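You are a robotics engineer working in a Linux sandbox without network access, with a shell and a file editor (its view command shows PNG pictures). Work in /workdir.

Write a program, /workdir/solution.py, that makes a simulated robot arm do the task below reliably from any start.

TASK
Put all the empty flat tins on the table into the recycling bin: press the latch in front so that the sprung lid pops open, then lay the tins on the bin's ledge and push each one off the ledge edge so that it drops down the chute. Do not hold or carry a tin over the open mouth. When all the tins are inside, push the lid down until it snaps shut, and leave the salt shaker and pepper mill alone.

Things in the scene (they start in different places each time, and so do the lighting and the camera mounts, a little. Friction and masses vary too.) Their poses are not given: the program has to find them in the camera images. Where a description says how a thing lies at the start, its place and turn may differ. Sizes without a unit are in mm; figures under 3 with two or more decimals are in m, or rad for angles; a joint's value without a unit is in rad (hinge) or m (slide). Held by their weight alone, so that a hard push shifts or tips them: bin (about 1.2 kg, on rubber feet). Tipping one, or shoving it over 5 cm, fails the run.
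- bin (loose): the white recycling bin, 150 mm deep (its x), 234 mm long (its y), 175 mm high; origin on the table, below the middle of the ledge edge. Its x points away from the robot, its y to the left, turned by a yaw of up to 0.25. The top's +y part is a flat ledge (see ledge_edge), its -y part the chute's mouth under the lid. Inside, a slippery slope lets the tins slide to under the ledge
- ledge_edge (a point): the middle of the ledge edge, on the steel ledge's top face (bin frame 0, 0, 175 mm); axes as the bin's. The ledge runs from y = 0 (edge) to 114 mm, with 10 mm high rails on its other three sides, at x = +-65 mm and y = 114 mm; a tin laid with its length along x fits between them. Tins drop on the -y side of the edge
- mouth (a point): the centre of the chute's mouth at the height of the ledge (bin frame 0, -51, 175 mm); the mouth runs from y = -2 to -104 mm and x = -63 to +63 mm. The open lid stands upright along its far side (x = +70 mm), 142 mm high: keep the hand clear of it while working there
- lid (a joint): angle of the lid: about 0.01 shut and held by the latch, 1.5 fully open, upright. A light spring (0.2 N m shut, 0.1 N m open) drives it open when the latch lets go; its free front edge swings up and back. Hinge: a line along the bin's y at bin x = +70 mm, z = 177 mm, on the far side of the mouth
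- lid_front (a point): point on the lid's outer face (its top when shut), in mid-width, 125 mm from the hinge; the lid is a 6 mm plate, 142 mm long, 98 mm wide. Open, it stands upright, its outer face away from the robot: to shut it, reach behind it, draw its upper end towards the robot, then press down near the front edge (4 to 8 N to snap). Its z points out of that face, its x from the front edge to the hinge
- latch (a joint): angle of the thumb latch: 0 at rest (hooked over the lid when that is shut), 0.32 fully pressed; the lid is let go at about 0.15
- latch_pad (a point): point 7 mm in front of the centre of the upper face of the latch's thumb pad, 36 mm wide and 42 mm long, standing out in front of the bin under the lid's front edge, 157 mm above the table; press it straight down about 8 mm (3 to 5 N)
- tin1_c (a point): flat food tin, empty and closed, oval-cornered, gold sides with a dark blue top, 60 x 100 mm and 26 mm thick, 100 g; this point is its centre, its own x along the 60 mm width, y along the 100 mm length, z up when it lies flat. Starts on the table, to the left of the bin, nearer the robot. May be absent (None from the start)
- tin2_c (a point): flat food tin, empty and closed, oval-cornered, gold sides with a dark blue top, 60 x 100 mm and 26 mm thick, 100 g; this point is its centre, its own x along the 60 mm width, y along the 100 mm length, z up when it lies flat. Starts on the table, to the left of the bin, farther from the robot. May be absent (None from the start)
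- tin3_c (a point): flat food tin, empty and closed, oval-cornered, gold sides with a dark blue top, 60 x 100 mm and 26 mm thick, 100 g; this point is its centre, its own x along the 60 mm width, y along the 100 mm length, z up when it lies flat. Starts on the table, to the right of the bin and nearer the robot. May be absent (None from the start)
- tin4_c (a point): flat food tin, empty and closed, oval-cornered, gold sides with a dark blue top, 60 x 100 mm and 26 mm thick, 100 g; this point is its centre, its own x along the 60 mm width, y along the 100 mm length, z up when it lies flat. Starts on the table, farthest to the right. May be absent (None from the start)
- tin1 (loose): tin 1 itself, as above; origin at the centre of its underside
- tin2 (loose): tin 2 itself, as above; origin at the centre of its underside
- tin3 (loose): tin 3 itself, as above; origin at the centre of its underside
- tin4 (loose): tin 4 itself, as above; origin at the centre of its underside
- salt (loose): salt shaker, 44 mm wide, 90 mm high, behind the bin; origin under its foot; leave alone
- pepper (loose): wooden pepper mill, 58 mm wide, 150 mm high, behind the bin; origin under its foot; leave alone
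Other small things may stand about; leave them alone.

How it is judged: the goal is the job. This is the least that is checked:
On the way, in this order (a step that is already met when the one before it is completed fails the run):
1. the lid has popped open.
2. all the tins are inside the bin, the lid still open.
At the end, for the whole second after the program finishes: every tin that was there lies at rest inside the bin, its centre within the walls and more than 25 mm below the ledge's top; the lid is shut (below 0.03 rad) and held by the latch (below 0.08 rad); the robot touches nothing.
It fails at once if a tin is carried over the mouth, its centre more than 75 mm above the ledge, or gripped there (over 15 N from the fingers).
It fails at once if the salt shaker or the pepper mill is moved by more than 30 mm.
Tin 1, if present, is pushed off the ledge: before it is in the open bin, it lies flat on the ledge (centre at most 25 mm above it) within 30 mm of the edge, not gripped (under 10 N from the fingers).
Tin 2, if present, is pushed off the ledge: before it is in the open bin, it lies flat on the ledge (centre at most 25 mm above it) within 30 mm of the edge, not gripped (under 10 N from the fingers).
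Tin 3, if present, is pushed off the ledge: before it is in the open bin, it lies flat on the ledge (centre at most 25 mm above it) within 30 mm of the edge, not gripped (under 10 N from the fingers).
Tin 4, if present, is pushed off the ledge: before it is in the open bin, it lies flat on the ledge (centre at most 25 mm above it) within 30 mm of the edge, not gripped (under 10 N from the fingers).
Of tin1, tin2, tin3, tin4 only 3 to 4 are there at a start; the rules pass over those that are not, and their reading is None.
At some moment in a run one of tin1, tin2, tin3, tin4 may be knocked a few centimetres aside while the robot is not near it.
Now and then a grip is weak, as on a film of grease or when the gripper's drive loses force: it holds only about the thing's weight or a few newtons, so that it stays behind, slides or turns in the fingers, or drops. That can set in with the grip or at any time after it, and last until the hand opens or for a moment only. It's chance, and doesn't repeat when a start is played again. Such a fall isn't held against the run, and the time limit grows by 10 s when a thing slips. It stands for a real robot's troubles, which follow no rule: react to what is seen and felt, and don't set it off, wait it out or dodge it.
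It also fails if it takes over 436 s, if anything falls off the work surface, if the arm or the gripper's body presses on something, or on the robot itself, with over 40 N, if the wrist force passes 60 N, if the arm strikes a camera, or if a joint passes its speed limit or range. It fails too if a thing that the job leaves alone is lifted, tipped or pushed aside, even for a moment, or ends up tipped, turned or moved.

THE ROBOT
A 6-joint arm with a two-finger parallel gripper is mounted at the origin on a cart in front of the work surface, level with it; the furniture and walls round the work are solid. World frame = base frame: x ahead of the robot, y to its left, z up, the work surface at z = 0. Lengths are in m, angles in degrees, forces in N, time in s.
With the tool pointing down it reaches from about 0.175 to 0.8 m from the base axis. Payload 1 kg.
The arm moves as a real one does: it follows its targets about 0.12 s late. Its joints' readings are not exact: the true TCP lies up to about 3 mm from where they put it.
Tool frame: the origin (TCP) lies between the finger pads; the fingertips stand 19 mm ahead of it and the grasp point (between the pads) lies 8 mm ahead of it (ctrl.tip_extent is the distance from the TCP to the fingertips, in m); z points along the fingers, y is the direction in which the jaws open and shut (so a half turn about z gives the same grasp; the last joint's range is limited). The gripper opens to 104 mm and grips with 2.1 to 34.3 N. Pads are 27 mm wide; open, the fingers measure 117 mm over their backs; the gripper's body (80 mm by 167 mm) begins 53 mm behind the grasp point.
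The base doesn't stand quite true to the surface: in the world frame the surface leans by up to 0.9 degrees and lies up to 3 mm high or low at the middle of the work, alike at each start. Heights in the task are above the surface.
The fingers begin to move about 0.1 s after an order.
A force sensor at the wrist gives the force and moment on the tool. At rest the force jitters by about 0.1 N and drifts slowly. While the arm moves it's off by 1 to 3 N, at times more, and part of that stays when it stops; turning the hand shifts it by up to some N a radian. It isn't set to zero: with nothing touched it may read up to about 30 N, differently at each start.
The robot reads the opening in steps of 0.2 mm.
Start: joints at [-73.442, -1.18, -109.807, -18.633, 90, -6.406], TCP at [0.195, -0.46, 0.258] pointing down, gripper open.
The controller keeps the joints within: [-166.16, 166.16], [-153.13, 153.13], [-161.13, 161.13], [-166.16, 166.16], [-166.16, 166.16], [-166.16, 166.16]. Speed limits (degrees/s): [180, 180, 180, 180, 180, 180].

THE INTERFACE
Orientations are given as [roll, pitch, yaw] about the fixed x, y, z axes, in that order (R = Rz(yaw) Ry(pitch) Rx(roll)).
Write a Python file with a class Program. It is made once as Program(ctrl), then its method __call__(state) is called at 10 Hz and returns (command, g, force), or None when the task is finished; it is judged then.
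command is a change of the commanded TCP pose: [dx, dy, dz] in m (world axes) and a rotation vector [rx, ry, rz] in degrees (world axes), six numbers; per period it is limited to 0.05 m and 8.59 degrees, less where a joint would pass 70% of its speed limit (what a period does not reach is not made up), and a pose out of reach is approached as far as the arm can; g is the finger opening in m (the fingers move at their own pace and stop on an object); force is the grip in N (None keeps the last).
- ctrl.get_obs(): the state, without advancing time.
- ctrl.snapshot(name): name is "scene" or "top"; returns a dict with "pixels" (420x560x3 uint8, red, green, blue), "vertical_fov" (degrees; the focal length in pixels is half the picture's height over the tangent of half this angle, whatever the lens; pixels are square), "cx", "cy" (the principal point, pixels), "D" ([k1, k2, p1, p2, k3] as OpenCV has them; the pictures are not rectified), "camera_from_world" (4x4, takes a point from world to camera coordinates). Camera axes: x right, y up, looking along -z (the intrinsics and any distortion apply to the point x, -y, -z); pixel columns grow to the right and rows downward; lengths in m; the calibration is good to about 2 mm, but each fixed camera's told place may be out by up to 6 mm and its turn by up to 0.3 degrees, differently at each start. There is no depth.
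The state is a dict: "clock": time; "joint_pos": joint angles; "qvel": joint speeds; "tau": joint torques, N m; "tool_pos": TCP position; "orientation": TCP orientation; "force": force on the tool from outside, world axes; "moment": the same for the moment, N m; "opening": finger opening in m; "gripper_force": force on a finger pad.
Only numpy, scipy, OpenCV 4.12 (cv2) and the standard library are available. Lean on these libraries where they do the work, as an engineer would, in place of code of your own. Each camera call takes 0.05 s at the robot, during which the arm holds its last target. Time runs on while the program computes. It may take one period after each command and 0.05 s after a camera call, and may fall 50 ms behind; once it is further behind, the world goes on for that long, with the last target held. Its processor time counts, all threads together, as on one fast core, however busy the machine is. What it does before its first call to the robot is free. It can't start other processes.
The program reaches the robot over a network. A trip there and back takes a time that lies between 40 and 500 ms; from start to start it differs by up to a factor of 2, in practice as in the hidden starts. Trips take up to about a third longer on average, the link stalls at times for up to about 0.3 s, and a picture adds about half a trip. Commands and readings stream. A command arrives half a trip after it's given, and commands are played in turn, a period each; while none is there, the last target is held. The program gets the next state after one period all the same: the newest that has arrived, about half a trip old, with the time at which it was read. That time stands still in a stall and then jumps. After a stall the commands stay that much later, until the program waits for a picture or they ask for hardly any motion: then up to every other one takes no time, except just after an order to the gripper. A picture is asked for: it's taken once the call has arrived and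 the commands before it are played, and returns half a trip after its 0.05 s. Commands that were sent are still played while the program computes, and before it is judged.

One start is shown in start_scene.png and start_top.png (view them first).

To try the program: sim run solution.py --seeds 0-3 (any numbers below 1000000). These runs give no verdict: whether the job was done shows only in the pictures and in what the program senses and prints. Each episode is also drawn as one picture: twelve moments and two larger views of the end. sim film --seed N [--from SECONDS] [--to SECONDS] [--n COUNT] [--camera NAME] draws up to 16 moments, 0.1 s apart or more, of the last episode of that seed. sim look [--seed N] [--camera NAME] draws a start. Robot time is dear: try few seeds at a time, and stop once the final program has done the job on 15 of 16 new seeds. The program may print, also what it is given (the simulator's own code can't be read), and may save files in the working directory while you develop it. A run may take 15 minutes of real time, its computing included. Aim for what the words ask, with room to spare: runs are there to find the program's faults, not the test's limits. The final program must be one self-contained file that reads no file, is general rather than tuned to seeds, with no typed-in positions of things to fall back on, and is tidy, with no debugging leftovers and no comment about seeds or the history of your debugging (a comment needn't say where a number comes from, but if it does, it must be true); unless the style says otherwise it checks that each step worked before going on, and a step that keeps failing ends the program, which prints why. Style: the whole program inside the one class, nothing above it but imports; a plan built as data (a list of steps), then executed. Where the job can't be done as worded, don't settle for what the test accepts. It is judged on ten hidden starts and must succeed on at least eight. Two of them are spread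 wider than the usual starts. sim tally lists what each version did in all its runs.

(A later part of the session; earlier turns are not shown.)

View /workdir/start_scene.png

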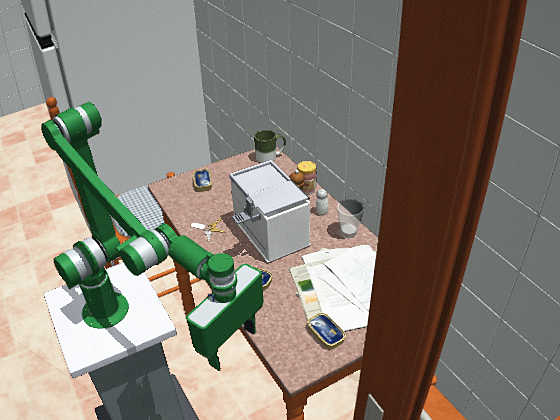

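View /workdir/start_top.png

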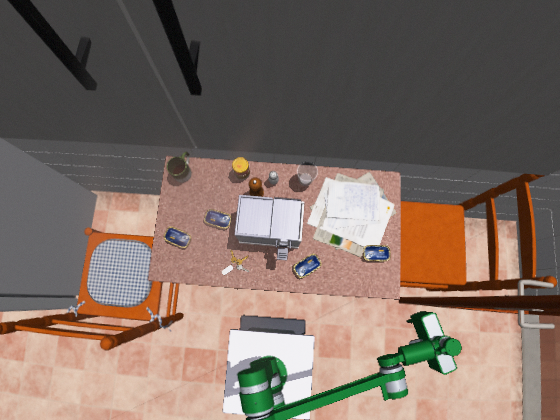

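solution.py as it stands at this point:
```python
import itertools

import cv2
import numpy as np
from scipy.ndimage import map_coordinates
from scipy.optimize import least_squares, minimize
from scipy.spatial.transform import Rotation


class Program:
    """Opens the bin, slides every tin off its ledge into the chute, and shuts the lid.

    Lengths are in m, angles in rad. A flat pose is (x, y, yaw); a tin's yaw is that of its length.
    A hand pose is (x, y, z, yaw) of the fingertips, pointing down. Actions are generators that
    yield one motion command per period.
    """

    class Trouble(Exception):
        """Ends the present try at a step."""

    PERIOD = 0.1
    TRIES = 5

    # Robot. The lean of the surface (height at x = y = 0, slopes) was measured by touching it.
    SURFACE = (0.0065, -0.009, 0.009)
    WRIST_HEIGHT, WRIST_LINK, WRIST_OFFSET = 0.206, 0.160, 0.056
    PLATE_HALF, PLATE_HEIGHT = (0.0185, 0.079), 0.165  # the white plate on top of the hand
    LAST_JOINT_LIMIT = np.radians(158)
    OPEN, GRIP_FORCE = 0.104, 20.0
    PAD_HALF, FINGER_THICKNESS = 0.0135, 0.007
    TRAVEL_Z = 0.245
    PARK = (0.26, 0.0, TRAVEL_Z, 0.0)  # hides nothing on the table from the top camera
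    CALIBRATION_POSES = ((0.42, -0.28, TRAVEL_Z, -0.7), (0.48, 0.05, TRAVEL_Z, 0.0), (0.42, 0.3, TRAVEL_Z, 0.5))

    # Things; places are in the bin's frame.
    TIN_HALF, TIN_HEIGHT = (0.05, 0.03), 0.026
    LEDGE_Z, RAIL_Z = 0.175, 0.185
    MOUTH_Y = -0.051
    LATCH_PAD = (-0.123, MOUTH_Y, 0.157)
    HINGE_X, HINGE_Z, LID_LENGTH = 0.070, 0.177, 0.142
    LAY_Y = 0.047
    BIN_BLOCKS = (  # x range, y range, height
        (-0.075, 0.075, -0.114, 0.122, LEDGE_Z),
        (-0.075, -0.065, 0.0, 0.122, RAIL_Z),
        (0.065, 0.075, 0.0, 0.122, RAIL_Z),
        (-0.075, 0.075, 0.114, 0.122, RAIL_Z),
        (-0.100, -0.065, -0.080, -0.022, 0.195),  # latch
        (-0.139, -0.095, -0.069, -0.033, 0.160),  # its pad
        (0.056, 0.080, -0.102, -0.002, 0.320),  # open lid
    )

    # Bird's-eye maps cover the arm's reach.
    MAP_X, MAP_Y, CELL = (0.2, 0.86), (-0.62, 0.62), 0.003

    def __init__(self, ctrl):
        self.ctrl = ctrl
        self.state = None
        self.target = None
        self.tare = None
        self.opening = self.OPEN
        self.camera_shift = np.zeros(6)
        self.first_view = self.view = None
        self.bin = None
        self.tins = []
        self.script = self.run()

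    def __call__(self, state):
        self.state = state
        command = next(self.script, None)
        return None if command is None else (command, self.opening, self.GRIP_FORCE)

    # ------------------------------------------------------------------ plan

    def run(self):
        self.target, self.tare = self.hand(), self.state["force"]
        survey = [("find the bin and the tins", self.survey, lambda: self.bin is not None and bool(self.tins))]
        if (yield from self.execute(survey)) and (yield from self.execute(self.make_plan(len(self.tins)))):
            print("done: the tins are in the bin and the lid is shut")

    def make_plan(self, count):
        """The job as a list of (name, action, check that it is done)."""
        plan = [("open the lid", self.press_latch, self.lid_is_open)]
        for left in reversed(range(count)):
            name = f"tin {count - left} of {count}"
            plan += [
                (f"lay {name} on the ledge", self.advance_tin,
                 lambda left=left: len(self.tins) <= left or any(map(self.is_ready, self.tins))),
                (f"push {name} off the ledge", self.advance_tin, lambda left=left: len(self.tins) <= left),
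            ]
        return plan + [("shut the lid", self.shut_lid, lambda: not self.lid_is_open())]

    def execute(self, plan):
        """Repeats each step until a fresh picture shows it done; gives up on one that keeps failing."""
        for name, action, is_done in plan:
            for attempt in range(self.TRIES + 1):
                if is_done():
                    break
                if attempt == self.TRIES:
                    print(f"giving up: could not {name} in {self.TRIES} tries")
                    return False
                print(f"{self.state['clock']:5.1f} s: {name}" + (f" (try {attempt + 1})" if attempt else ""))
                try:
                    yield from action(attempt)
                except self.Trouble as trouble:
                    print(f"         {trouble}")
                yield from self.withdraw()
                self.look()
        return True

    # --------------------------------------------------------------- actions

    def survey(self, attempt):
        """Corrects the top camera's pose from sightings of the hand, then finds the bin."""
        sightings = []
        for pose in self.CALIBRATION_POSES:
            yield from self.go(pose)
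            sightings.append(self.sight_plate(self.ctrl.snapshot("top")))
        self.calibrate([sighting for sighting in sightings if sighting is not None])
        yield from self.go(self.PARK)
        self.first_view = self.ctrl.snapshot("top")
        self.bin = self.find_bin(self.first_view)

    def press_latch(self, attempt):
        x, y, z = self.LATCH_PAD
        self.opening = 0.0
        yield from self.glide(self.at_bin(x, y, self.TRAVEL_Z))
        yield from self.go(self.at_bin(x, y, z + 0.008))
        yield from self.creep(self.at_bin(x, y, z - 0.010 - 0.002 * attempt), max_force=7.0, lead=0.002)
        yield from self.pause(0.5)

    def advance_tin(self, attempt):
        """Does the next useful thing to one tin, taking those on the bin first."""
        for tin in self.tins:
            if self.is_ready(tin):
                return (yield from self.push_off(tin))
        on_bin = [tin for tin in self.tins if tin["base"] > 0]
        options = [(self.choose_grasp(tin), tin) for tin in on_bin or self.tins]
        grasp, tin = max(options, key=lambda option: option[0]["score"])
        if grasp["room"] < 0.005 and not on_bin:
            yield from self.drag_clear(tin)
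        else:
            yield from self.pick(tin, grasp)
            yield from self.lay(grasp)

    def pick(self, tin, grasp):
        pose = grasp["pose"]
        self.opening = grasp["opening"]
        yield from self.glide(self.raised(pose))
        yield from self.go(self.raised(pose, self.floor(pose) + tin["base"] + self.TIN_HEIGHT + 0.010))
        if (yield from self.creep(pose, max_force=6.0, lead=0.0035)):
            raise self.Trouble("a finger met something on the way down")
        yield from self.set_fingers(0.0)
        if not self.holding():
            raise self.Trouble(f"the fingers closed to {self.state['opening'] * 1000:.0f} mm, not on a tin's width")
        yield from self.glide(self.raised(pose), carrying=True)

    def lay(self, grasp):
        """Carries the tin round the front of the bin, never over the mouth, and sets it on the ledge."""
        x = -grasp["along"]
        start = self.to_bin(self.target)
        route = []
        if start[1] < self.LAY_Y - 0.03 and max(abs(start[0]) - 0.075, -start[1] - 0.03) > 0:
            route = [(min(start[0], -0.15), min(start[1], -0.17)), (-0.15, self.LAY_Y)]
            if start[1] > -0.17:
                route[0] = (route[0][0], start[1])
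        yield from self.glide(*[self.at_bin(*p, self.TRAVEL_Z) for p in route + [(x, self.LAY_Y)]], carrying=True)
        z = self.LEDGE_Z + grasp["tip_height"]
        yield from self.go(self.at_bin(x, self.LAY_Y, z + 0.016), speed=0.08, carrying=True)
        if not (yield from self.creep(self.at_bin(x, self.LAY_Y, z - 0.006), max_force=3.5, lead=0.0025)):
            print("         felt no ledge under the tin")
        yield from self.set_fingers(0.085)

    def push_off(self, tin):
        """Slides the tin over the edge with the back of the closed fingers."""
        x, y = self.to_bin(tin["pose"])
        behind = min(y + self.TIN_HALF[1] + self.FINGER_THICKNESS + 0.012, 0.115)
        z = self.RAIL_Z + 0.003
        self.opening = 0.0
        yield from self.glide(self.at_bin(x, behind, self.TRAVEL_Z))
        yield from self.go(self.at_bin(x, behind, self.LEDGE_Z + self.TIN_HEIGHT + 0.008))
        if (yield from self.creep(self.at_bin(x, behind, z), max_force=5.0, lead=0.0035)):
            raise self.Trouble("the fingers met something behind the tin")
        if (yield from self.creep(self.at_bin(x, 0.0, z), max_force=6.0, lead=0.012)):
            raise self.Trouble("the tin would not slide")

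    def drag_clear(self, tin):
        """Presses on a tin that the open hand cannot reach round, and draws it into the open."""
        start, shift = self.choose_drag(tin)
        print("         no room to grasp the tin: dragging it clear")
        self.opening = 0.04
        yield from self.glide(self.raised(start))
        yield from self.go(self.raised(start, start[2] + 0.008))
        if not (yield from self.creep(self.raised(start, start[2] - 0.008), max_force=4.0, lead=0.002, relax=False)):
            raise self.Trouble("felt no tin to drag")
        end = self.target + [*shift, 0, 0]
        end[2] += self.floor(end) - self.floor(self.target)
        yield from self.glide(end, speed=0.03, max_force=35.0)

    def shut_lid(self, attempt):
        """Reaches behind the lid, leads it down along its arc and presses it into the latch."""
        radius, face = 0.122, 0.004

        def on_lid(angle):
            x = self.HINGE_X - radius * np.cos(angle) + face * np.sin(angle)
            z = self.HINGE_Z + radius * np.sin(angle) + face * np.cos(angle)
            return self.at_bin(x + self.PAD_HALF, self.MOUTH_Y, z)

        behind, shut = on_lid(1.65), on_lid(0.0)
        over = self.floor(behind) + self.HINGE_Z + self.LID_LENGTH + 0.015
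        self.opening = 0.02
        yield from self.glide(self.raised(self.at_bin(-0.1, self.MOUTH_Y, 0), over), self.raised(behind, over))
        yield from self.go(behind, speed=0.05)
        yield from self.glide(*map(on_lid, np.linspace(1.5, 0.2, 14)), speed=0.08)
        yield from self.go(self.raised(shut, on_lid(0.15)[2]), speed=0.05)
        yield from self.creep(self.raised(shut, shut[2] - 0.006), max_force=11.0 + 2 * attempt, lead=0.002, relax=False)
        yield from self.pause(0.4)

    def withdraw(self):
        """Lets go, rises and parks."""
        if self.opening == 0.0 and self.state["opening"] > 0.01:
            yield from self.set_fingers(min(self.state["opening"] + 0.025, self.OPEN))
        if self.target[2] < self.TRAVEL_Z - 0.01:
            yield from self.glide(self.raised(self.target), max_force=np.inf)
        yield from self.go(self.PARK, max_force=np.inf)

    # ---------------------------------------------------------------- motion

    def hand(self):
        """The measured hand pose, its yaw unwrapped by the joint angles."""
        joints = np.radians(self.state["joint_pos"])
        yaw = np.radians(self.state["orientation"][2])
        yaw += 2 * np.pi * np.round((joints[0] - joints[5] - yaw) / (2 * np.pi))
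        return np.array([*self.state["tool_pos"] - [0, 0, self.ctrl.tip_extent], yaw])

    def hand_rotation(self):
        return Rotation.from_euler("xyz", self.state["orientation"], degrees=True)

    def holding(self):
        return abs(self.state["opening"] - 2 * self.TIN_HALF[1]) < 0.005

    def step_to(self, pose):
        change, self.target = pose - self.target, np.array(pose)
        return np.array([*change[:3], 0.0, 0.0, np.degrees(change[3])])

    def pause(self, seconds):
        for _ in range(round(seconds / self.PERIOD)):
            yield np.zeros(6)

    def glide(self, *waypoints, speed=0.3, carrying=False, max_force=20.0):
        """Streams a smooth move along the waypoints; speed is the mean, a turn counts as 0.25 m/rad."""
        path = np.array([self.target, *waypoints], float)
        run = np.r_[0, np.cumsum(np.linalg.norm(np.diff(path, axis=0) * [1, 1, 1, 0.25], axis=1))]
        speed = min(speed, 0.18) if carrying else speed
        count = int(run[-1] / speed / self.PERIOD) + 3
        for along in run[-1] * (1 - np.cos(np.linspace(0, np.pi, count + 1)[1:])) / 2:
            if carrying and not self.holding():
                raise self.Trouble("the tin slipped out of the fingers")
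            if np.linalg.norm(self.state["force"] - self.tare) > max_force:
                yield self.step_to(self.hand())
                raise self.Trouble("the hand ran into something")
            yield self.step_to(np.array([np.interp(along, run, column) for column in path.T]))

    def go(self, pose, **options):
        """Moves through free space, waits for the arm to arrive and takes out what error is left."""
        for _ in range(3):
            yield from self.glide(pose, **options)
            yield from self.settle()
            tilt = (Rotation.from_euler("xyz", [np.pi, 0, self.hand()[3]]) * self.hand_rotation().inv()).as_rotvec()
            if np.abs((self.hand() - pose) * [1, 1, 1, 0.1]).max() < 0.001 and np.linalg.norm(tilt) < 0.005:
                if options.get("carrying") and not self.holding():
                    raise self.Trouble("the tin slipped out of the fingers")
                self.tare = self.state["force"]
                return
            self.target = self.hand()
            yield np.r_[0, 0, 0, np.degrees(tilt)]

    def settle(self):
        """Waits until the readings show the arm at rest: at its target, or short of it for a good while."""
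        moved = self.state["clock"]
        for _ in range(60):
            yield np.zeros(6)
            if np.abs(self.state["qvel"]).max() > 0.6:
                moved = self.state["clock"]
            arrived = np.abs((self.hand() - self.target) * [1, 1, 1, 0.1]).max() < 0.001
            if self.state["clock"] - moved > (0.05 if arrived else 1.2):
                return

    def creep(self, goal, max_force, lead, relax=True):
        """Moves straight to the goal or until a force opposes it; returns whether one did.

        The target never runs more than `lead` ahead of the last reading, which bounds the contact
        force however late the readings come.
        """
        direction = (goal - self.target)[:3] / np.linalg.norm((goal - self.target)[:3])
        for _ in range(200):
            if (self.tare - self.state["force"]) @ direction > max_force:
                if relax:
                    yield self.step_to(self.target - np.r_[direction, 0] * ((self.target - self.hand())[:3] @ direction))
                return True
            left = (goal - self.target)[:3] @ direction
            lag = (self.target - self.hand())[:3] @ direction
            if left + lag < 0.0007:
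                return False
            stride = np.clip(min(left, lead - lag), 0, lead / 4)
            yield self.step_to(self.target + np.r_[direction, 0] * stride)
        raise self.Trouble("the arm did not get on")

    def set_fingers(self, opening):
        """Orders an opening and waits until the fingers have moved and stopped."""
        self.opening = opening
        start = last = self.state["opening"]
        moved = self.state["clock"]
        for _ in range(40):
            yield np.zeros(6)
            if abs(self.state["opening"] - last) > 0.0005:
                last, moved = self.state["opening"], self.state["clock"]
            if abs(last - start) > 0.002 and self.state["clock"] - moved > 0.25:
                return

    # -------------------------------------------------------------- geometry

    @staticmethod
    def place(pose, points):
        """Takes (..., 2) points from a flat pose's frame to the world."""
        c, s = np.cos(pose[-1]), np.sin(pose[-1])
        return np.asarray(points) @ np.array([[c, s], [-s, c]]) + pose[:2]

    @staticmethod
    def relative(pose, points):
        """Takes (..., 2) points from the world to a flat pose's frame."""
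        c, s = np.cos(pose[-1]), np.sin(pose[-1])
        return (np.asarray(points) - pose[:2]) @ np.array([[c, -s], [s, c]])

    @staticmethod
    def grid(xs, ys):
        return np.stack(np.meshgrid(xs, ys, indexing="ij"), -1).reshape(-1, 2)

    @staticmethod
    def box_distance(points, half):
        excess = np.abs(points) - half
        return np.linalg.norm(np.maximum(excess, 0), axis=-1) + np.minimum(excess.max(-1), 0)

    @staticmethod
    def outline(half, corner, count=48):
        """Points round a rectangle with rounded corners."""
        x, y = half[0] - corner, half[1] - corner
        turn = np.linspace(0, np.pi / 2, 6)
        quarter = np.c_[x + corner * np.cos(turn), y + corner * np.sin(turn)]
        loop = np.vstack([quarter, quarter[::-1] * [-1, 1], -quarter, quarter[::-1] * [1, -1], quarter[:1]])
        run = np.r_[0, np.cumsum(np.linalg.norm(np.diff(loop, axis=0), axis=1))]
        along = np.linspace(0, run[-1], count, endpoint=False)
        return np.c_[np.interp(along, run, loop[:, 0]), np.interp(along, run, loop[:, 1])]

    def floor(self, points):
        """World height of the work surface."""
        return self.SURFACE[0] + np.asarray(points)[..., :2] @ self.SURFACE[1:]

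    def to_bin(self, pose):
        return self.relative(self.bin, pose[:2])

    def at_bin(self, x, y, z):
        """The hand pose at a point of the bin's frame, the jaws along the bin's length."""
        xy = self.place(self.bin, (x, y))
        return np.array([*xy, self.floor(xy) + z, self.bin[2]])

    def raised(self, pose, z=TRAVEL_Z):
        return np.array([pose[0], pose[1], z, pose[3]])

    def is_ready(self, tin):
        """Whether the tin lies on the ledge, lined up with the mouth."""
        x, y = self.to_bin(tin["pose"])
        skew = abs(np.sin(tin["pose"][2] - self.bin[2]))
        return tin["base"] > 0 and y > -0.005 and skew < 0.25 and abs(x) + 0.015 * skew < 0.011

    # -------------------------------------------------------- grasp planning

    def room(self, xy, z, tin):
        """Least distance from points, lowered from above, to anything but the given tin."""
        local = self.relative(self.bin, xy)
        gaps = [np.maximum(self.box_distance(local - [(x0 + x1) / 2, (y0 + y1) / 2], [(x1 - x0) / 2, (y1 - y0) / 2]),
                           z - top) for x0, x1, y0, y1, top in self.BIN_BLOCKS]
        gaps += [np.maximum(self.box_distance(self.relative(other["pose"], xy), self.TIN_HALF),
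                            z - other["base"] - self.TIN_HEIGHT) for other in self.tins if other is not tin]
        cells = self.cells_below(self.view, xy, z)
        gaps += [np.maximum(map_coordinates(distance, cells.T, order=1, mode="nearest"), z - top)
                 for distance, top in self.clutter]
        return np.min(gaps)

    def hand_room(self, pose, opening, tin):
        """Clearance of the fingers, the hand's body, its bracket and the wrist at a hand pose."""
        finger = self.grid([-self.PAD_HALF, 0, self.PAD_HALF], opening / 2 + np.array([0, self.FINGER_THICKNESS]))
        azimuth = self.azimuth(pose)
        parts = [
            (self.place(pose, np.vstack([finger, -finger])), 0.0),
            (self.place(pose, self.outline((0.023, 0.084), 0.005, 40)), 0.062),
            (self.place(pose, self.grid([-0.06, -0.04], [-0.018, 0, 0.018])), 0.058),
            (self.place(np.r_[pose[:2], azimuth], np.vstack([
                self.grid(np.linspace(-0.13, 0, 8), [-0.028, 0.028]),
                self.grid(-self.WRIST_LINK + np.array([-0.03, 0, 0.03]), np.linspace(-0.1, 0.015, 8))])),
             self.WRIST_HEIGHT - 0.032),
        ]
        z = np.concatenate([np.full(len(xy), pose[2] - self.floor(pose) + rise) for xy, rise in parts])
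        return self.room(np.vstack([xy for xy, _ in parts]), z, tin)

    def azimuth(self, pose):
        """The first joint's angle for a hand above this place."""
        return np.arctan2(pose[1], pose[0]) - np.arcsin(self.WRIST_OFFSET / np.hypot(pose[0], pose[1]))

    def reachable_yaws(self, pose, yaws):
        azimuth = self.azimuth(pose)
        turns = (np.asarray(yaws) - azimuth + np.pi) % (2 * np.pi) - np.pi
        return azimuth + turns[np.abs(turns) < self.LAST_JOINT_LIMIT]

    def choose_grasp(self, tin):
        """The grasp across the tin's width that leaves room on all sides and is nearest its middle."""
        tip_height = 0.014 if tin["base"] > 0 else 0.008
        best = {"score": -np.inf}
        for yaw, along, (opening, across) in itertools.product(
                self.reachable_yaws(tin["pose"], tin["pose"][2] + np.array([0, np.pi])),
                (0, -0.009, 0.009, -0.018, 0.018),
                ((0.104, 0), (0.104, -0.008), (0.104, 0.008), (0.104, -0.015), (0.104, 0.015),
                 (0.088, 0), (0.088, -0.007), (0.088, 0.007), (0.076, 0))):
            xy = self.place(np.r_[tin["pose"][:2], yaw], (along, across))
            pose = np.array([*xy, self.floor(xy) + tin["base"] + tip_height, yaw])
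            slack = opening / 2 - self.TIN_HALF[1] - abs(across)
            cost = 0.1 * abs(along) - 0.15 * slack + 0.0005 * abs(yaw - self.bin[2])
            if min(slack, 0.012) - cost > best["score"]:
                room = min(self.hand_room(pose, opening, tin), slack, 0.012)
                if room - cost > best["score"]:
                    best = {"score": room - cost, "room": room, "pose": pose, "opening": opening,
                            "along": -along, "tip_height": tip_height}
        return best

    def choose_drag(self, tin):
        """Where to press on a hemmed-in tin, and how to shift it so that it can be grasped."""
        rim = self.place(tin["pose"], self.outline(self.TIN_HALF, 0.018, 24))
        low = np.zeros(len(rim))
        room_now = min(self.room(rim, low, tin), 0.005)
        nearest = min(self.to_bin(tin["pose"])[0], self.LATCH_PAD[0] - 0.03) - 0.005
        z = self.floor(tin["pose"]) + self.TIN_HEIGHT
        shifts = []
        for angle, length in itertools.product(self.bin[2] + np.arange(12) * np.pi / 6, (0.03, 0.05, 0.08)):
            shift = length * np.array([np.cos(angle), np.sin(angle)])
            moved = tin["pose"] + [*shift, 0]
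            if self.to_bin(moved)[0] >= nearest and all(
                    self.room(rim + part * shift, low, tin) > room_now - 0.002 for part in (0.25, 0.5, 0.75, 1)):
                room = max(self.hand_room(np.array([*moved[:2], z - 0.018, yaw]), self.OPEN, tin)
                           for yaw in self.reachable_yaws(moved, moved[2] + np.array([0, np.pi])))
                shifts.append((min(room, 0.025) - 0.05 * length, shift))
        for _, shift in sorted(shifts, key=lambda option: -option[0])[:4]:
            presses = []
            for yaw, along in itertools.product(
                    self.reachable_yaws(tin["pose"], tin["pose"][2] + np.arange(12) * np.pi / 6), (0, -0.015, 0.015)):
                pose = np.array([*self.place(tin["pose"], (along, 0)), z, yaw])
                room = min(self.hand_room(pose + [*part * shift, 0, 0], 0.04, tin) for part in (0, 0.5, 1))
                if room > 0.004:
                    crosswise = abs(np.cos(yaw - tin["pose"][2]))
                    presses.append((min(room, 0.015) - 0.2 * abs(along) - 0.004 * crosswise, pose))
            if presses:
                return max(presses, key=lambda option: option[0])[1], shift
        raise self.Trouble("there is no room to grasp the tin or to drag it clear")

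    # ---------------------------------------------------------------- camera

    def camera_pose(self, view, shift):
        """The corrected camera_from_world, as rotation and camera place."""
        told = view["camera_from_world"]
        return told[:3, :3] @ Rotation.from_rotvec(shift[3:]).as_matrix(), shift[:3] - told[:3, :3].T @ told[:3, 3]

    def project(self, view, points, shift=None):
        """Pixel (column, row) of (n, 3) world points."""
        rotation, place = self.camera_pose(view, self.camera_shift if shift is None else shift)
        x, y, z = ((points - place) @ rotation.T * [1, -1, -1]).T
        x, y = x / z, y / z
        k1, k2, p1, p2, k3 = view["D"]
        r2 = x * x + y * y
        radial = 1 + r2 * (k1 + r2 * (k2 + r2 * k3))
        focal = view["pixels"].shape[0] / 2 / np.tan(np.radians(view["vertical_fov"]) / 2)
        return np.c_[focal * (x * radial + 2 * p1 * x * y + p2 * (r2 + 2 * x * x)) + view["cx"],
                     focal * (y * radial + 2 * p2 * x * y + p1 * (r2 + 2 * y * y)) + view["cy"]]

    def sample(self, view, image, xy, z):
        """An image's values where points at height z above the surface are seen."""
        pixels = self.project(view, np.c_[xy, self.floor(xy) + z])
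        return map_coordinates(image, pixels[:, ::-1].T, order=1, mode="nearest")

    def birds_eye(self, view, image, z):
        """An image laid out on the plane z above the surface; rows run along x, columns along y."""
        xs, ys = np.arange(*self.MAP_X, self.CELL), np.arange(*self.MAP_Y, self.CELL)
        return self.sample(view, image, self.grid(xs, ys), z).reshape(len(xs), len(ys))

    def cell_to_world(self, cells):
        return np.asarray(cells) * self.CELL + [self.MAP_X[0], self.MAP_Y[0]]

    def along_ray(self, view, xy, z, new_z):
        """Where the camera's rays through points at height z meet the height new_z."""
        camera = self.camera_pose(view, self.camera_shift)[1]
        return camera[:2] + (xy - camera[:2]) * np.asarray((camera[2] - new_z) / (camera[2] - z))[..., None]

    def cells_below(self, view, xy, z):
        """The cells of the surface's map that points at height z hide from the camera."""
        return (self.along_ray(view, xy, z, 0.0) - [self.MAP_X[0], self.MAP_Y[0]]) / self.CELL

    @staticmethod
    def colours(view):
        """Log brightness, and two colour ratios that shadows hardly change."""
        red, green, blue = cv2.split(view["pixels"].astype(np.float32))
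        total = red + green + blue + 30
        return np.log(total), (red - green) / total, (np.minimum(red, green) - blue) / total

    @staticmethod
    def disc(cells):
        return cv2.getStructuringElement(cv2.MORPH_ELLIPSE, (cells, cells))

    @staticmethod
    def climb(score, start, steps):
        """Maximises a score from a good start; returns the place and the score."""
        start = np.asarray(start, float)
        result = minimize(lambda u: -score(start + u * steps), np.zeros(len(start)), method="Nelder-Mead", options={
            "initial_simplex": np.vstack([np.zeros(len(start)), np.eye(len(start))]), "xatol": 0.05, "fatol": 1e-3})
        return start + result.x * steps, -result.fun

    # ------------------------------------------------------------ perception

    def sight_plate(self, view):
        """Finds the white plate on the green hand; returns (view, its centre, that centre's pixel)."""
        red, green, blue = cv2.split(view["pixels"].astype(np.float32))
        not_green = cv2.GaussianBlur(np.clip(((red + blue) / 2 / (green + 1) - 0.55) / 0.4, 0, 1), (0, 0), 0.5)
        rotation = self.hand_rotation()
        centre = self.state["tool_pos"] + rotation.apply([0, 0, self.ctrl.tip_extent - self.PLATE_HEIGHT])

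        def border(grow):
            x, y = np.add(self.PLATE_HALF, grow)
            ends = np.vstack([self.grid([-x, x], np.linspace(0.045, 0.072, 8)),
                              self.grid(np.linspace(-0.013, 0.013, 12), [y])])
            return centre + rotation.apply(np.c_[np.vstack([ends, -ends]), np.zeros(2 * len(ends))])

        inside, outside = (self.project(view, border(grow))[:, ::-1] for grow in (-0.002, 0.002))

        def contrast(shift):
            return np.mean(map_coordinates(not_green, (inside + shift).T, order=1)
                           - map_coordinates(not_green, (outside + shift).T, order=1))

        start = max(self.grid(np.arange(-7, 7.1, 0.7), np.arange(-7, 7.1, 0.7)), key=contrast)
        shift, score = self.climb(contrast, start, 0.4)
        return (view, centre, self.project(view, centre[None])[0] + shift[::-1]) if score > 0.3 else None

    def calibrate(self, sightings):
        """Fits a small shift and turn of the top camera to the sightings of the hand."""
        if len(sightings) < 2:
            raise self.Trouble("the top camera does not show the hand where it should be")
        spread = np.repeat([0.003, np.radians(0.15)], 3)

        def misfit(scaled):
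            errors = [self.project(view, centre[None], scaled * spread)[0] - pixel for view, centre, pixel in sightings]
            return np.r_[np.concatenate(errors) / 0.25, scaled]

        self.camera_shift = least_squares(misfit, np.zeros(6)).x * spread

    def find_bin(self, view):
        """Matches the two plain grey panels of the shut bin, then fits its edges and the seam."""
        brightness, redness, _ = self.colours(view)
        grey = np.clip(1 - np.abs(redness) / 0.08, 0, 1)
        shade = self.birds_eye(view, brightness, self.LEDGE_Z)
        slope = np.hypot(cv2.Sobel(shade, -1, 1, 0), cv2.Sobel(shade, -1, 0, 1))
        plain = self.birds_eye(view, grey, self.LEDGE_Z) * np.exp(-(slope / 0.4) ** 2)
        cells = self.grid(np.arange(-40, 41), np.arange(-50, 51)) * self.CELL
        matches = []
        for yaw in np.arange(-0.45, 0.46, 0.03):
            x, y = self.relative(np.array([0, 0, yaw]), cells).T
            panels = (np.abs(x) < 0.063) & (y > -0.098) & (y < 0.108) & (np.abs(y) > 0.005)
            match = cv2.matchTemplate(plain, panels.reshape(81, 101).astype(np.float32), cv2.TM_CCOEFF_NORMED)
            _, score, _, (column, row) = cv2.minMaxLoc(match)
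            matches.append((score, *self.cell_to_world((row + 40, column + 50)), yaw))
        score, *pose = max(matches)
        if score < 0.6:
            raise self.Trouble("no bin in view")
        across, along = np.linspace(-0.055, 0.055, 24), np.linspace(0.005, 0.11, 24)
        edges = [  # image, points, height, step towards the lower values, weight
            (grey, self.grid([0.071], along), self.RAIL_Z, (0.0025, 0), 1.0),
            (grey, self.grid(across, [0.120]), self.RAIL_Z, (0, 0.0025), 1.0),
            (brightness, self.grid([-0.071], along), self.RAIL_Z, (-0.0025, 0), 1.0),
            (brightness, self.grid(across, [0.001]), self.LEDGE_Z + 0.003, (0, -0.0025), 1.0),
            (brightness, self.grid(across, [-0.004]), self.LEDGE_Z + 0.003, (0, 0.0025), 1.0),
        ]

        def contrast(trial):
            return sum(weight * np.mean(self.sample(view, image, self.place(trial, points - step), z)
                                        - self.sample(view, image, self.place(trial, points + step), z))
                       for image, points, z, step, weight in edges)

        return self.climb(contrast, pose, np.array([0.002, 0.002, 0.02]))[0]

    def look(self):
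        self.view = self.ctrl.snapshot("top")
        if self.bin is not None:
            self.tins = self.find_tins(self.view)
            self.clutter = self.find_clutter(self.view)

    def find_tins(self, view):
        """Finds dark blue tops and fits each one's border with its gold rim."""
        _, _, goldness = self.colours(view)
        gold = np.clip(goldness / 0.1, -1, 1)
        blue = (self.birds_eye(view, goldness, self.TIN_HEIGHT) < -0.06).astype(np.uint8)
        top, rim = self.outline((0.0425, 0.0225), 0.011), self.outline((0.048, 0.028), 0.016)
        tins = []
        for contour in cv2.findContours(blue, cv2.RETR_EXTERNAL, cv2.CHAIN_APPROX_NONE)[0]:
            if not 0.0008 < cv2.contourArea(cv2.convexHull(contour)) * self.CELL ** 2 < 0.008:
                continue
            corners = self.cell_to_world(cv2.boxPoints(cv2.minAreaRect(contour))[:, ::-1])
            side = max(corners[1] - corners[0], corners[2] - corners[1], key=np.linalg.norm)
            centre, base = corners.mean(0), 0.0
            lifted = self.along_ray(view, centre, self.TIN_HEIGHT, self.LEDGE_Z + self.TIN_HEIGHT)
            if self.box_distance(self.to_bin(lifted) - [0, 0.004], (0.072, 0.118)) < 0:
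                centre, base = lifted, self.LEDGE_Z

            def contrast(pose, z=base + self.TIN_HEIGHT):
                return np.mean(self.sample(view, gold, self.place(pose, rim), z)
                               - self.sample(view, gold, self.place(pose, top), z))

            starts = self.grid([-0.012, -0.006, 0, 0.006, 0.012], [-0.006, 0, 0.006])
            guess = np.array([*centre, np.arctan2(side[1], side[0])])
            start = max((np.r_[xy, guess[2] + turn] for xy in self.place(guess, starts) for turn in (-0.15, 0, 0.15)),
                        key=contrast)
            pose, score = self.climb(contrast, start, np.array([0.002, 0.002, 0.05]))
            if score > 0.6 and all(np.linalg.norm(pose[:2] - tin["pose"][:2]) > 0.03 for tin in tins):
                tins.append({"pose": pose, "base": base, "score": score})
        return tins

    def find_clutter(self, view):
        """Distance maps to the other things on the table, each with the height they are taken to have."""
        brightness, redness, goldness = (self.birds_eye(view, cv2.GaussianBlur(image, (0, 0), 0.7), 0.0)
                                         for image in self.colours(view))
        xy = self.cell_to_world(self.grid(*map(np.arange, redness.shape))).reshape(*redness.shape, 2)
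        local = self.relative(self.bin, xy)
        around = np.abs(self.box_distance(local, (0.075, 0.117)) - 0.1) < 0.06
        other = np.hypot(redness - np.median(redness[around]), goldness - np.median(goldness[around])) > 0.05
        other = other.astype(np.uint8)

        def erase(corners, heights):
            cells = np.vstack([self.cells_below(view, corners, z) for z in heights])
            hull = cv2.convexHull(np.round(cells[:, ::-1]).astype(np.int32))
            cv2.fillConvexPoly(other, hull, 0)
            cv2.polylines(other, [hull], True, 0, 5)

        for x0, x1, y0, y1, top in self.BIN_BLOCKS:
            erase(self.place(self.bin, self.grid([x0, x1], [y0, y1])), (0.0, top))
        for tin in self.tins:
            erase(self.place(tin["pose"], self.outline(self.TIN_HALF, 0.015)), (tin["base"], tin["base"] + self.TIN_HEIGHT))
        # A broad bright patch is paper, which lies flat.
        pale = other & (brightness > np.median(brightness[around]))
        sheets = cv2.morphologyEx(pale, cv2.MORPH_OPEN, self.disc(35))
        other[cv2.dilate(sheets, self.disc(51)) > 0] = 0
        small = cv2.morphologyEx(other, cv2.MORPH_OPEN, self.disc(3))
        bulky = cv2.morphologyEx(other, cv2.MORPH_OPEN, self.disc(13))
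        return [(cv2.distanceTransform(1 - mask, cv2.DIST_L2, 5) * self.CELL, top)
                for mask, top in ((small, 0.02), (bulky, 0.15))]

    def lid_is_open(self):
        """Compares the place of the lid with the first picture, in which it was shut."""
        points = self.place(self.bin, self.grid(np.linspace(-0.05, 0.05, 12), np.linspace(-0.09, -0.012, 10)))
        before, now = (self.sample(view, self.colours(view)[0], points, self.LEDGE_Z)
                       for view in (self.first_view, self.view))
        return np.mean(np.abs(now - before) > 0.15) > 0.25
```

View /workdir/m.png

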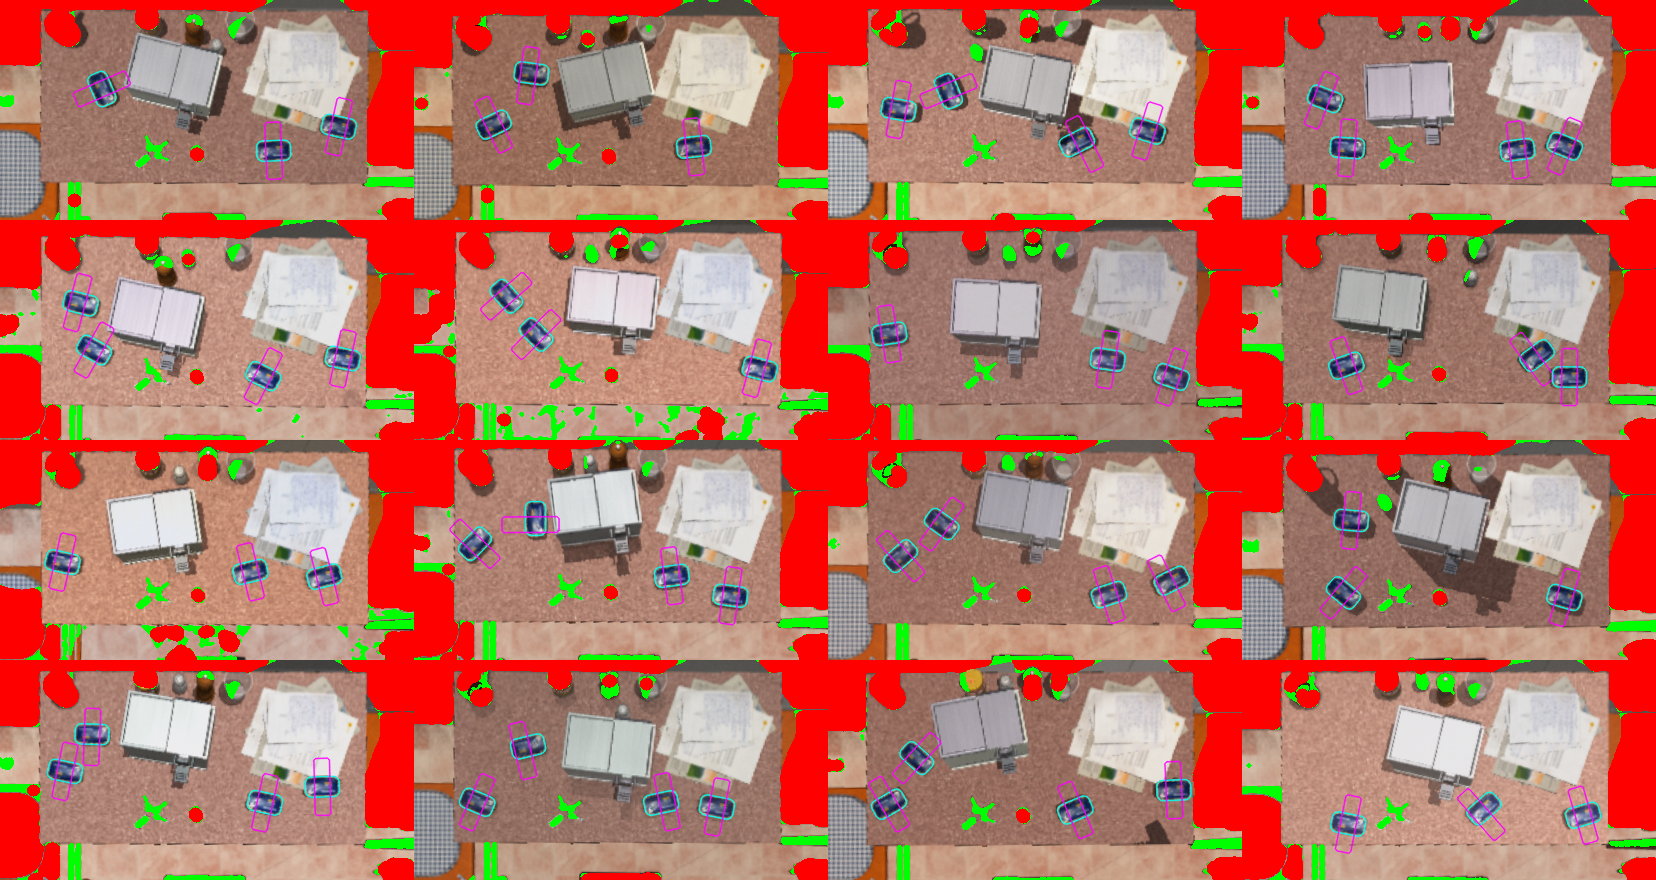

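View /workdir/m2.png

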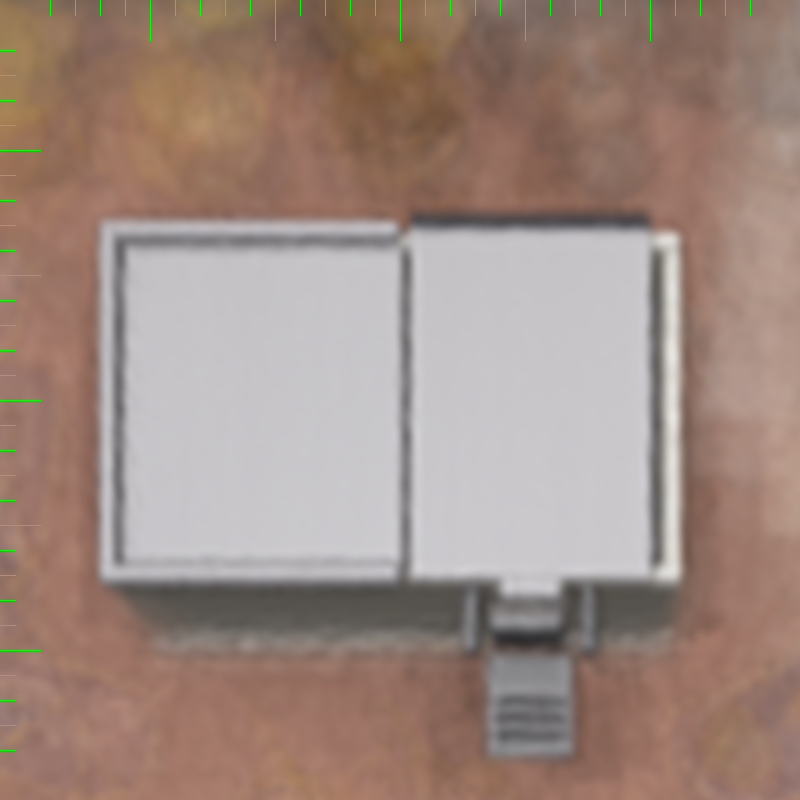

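```bash
cd /workdir; python3 - <<'E'
s=open('solution.py').read()
def rep(a,b):
    global s
    assert s.count(a)==1,a
    s=s.replace(a,b)
rep('''        small = cv2.morphologyEx(other, cv2.MORPH_OPEN, self.disc(3))
        bulky = cv2.morphologyEx(other, cv2.MORPH_OPEN, self.disc(13))
        return [(cv2.distanceTransform(1 - mask, cv2.DIST_L2, 5) * self.CELL, top)
                for mask, top in ((small, 0.02), (bulky, 0.15))]
''','''        things = cv2.morphologyEx(other, cv2.MORPH_OPEN, self.disc(3))
        # What stands behind the bin may be as tall as the pepper mill.
        behind = cv2.morphologyEx(other, cv2.MORPH_OPEN, self.disc(6)) & (xy[..., 0] > self.bin[0] + 0.04)
        return [(cv2.distanceTransform(1 - mask, cv2.DIST_L2, 5) * self.CELL, top)
                for mask, top in ((things, 0.025), (behind, 0.15))]
''')
rep('''        azimuth = self.azimuth(pose)
        parts = [''','''        arm = np.r_[pose[:2], self.azimuth(pose)]
        parts = [''')
rep('''            (self.place(np.r_[pose[:2], azimuth], np.vstack([
                self.grid(np.linspace(-0.13, 0, 8), [-0.028, 0.028]),
                self.grid(-self.WRIST_LINK + np.array([-0.03, 0, 0.03]), np.linspace(-0.1, 0.015, 8))])),
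             self.WRIST_HEIGHT - 0.032),
        ]
''','''        ]
        for angle in np.radians([-70, -35, 0, 35, 70]):  # the undersides of the wrist's two cylinders
            side, drop = self.WRIST_RADIUS * np.sin(angle), self.WRIST_RADIUS * np.cos(angle)
            link = self.grid(np.linspace(-0.13, 0, 8), [side])
            motor = self.grid([side - self.WRIST_LINK], np.linspace(-0.098, 0.015, 8))
            parts.append((self.place(arm, np.vstack([link, motor])), self.WRIST_HEIGHT - drop))
''')
rep("WRIST_HEIGHT, WRIST_LINK, WRIST_OFFSET = 0.206, 0.160, 0.056","WRIST_HEIGHT, WRIST_LINK, WRIST_OFFSET, WRIST_RADIUS = 0.206, 0.160, 0.056, 0.032")
rep("self.grid([0.071], along)","self.grid([0.072], along)");rep("self.grid([-0.071], along)","self.grid([-0.072], along)")
rep("self.grid(across, [0.120])","self.grid(across, [0.121])")
open('solution.py','w').write(s)
E
cat > devtail.py <<'E'

import pickle as _pk
_Base=Program
class _Ctrl:
    def __init__(s,c,o): s.c=c;s.o=o;s.tip_extent=c.tip_extent
    def snapshot(s,n):
        v=s.c.snapshot(n)
        if s.o.key is None:
            s.o.key='%08x'%(int(abs(v['camera_from_world'][0,3])*1e9));print('KEY',s.o.key)
        s.o.pics.append((s.o.state,n,v));return v
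class Program(_Base):
    def __init__(s,c):
        s.key=None;s.pics=[];s.log=[];super().__init__(_Ctrl(c,s))
    def __call__(s,st):
        r=super().__call__(st);s.log.append((st,s.target.copy(),s.opening))
        if r is None: s.dump()
        return r
    def dump(s): _pk.dump((s.pics,s.log,s.bin,s.camera_shift,s.first_view),open(f'/workdir/data/run_{s.key}.pkl','wb'))
    def calibrate(s,sg):
        super().calibrate(sg);print('   cal',len(sg),(s.camera_shift*1e3).round(1),[(s.project(v,c[None])[0]-p).round(2) for v,c,p in sg])
    def look(s):
        super().look()
        if s.bin is not None: print('      see',[(*(s.to_bin(t['pose'])*1e3).round().astype(int).tolist(),round(np.degrees((t['pose'][2]-s.bin[2]+np.pi/2)%np.pi-np.pi/2)),'L' if t['base'] else 't',round(float(t['score']),1)) for t in s.tins],s.lid_is_open())
    def creep(s,goal,**k):
        t=s.state['clock'];r=yield from super().creep(goal,**k);h=s.hand()
        print('      creep',r,(np.r_[s.to_bin(h),h[2]-s.floor(h)]*1e3).round(1),(s.state['force']-s.tare).round(1),round(s.state['clock']-t,1));return r
E
cat > go.sh <<'E'
#!/bin/bash
cd /workdir; cat solution.py devtail.py $2 > dev.py; sim run dev.py --seeds $1 > last.log; cat last.log >> all.log; cat last.log
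python3 - <<'P'
import re,os
for blk in re.split(r'(?=^seed \d+:)',open('/workdir/last.log').read(),flags=re.M):
    m=re.match(r'seed (\d+):.*?KEY (\w+)',blk,re.S)
    if m and os.path.exists(f'/workdir/data/run_{m[2]}.pkl'): os.rename(f'/workdir/data/run_{m[2]}.pkl',f'/workdir/data/r{m[1]}.pkl')
P
E
chmod +x go.sh; python3 off.py | head -16; time ./go.sh 0
```

```text
0 [ 0.606  0.085 -0.251] [0.22 0.25 0.02] [(1.55, 12, 0, 0.104), (1.59, 12, 0, 0.104), (1.6, 12, 0, 0.104)] [0.0001 0.     0.0009]
1 [0.59  0.034 0.221] [0.18 0.19 0.13] [(1.54, 2, -0.009, 0.104), (1.59, 12, 0, 0.104), (1.63, 12, 0, 0.104)] [0.     0.0001 0.0002]
2 [ 0.577  0.015 -0.204] [0.11 0.16 0.07] [(1.54, 12, 0, 0.104), (1.6, 12, 0, 0.104), (1.63, 12, 0, 0.104), (1.6, 6, -0.018, 0.104)] [0.     0.     0.0002]
3 [0.554 0.099 0.038] [0.19 0.22 0.07] [(1.48, 10, 0.018, 0.104), (1.58, 12, 0, 0.104), (1.56, 12, 0, 0.104), (1.58, 12, 0, 0.104)] [0.0001 0.     0.0002]
4 [ 0.546  0.129 -0.217] [0.19 0.24 0.13] [(1.6, 0, -0.009, 0.104), (1.59, 12, 0, 0.104), (1.55, 12, 0, 0.104), (1.64, 12, 0, 0.104)] [0.0001 0.     0.0003]
5 [ 0.583  0.014 -0.114] [0.17 0.19 0.01] [(1.52, 12, 0, 0.104), (1.54, 12, 0, 0.104), (1.53, 12, 0, 0.104)] [0.     0.     0.0005]
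6 [ 0.558  0.095 -0.062] [0.16 0.14 0.01] [(1.44, 12, 0, 0.104), (1.38, 12, 0, 0.104), (1.44, 12, 0, 0.104)] [0.     0.     0.0002]
7 [ 0.586  0.178 -0.136] [0.16 0.2  0.03] [(1.53, 12, 0.018, 0.104), (1.61, 12, 0, 0.104), (1.55, 12, 0, 0.104)] [0. 0. 0.]
8 [0.576 0.135 0.143] [0.14 0.18 0.01] [(1.59, 12, 0, 0.104), (1.57, 12, 0, 0.104), (1.57, 12, 0, 0.104)] [0.0001 0.     0.0005]
9 [0.63  0.063 0.139] [0.15 0.21 0.07] [(1.54, -2, 0.018, 0.104), (1.5, 12, 0, 0.104), (1.56, 12, 0, 0.104), (1.54, 12, 0, 0.104)] [0.0001 0.     0.0005]
10 [ 0.618  0.023 -0.175] [0.15 0.17 0.02] [(1.5, 12, 0, 0.104), (1.5, 12, 0, 0.104), (1.55, 12, 0, 0.104), (1.48, 12, 0, 0.104)] [0. 0. 0.]
11 [ 0.59   0.015 -0.237] [0.13 0.15 0.01] [(1.52, 12, 0, 0.104), (1.61, 12, 0, 0.104), (1.58, 12, 0, 0.104)] [0.0001 0.     0.0024]
12 [ 0.619  0.097 -0.167] [0.17 0.23 0.02] [(1.48, 12, 0, 0.104), (1.56, 12, 0, 0.104), (1.66, 12, 0, 0.104), (1.55, 12, 0, 0.104)] [0.     0.     0.0008]
13 [ 0.568  0.025 -0.121] [0.18 0.2  0.05] [(1.45, 11, 0, 0.104), (1.51, 12, -0.018, 0.104), (1.56, 12, 0, 0.104), (1.62, 12, 0, 0.104)] [0.     0.     0.0001]
14 [0.623 0.14  0.182] [0.15 0.21 0.01] [(1.58, 12, 0, 0.104), (1.65, 12, 0, 0.104), (1.55, 12, 0, 0.104), (1.57, 12, 0, 0.104)] [0.0003 0.     0.0026]
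15 [ 0.573  0.027 -0.226] [0.18 0.18 0.1 ] [(1.41, 7, 0.018, 0.104), (1.41, 12, 0, 0.104), (1.55, 12, 0, 0.104)] [0.0001 0.     0.0011]
seed 0: ran (177.22 s, 0.29 s of it while the program computed)
  peaks (forces smoothed over 0.04 s; joint_speed as a share of its limit): {'wrist_N': 13.05, 'joint_speed': 0.4}
  printed:
      0.0 s: find the bin and the tins
    KEY 0124bc6b
       cal 3 [-2.3  0.7 -1.2  0.3 -1.9 -5.3] [array([ 0.03, -0.23]), array([-0.13,  0.09]), array([0.09, 0.2 ])]
          see [(-75, 213, 38, 't', 1.6), (-8, -490, -88, 't', 1.6), (-124, -322, -73, 't', 1.6)] False
     12.6 s: open the lid
          creep True [-122.3  -50.8  150. ] [-4.9  0.4  8.4] 5.4
          see [(-75, 213, 38, 't', 1.6), (-8, -490, -88, 't', 1.6), (-124, -322, -73, 't', 1.6)] True
     24.0 s: lay tin 1 of 3 on the ledge
          creep False [-74.9 212.5   8.3] [0.4 0.  0.5] 5.2
          creep True [  0.7  47.  183.4] [-1.2  0.8  4.4] 4.3
          see [(2, 46, 1, 'L', 1.7), (-8, -490, -88, 't', 1.6), (-124, -322, -74, 't', 1.6)] True
     47.4 s: push tin 1 of 3 off the ledge
          creep False [  2.   95.1 188.6] [ 0.1 -0.  -0.3] 3.8
          creep False [  2.1   0.  188. ] [-0.2 -0.4 -0.6] 5.0
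          see [(-8, -490, -88, 't', 1.6), (-124, -322, -73, 't', 1.6)] True
     62.2 s: lay tin 2 of 3 on the ledge
          creep False [-124.3 -322.     8.5] [ 0.1 -0.3  0.5] 4.7
          creep True [  0.9  47.4 183.6] [-2.  -0.5  5.9] 4.3
          see [(1, 46, 0, 'L', 1.7), (-8, -490, -88, 't', 1.6)] True
     88.5 s: push tin 2 of 3 off the ledge
          creep False [  0.9  95.3 188.6] [-0.5  0.1 -0.4] 4.0
          creep False [  1.    0.6 188. ] [-0.   0.2 -0.4] 5.1
          see [(-8, -490, -88, 't', 1.6)] True
    103.5 s: lay tin 3 of 3 on the ledge
          creep False [  -7.8 -490.3    8.3] [-0.1  0.6 -0.8] 4.8
          creep True [  0.8  47.3 183.6] [-0.7 -0.8  4.6] 4.3
          see [(0, 46, 0, 'L', 1.7)] True
    131.1 s: push tin 3 of 3 off the ledge
          creep False [  0.2  95.1 188.7] [-0.4 -0.   0. ] 3.6
          creep False [  0.4  -0.3 188.1] [ 0.  -0.2 -0.1] 4.8
          see [] True
    145.3 s: shut the lid
             the arm did not get on
          see [] False
    done: the tins are in the bin and the lid is shut
seed 0 drawn, picture: /workdir/pics/film_20_0.png
1 run

real	5m26.960s
user	0m0.092s
sys	0m0.033s
```

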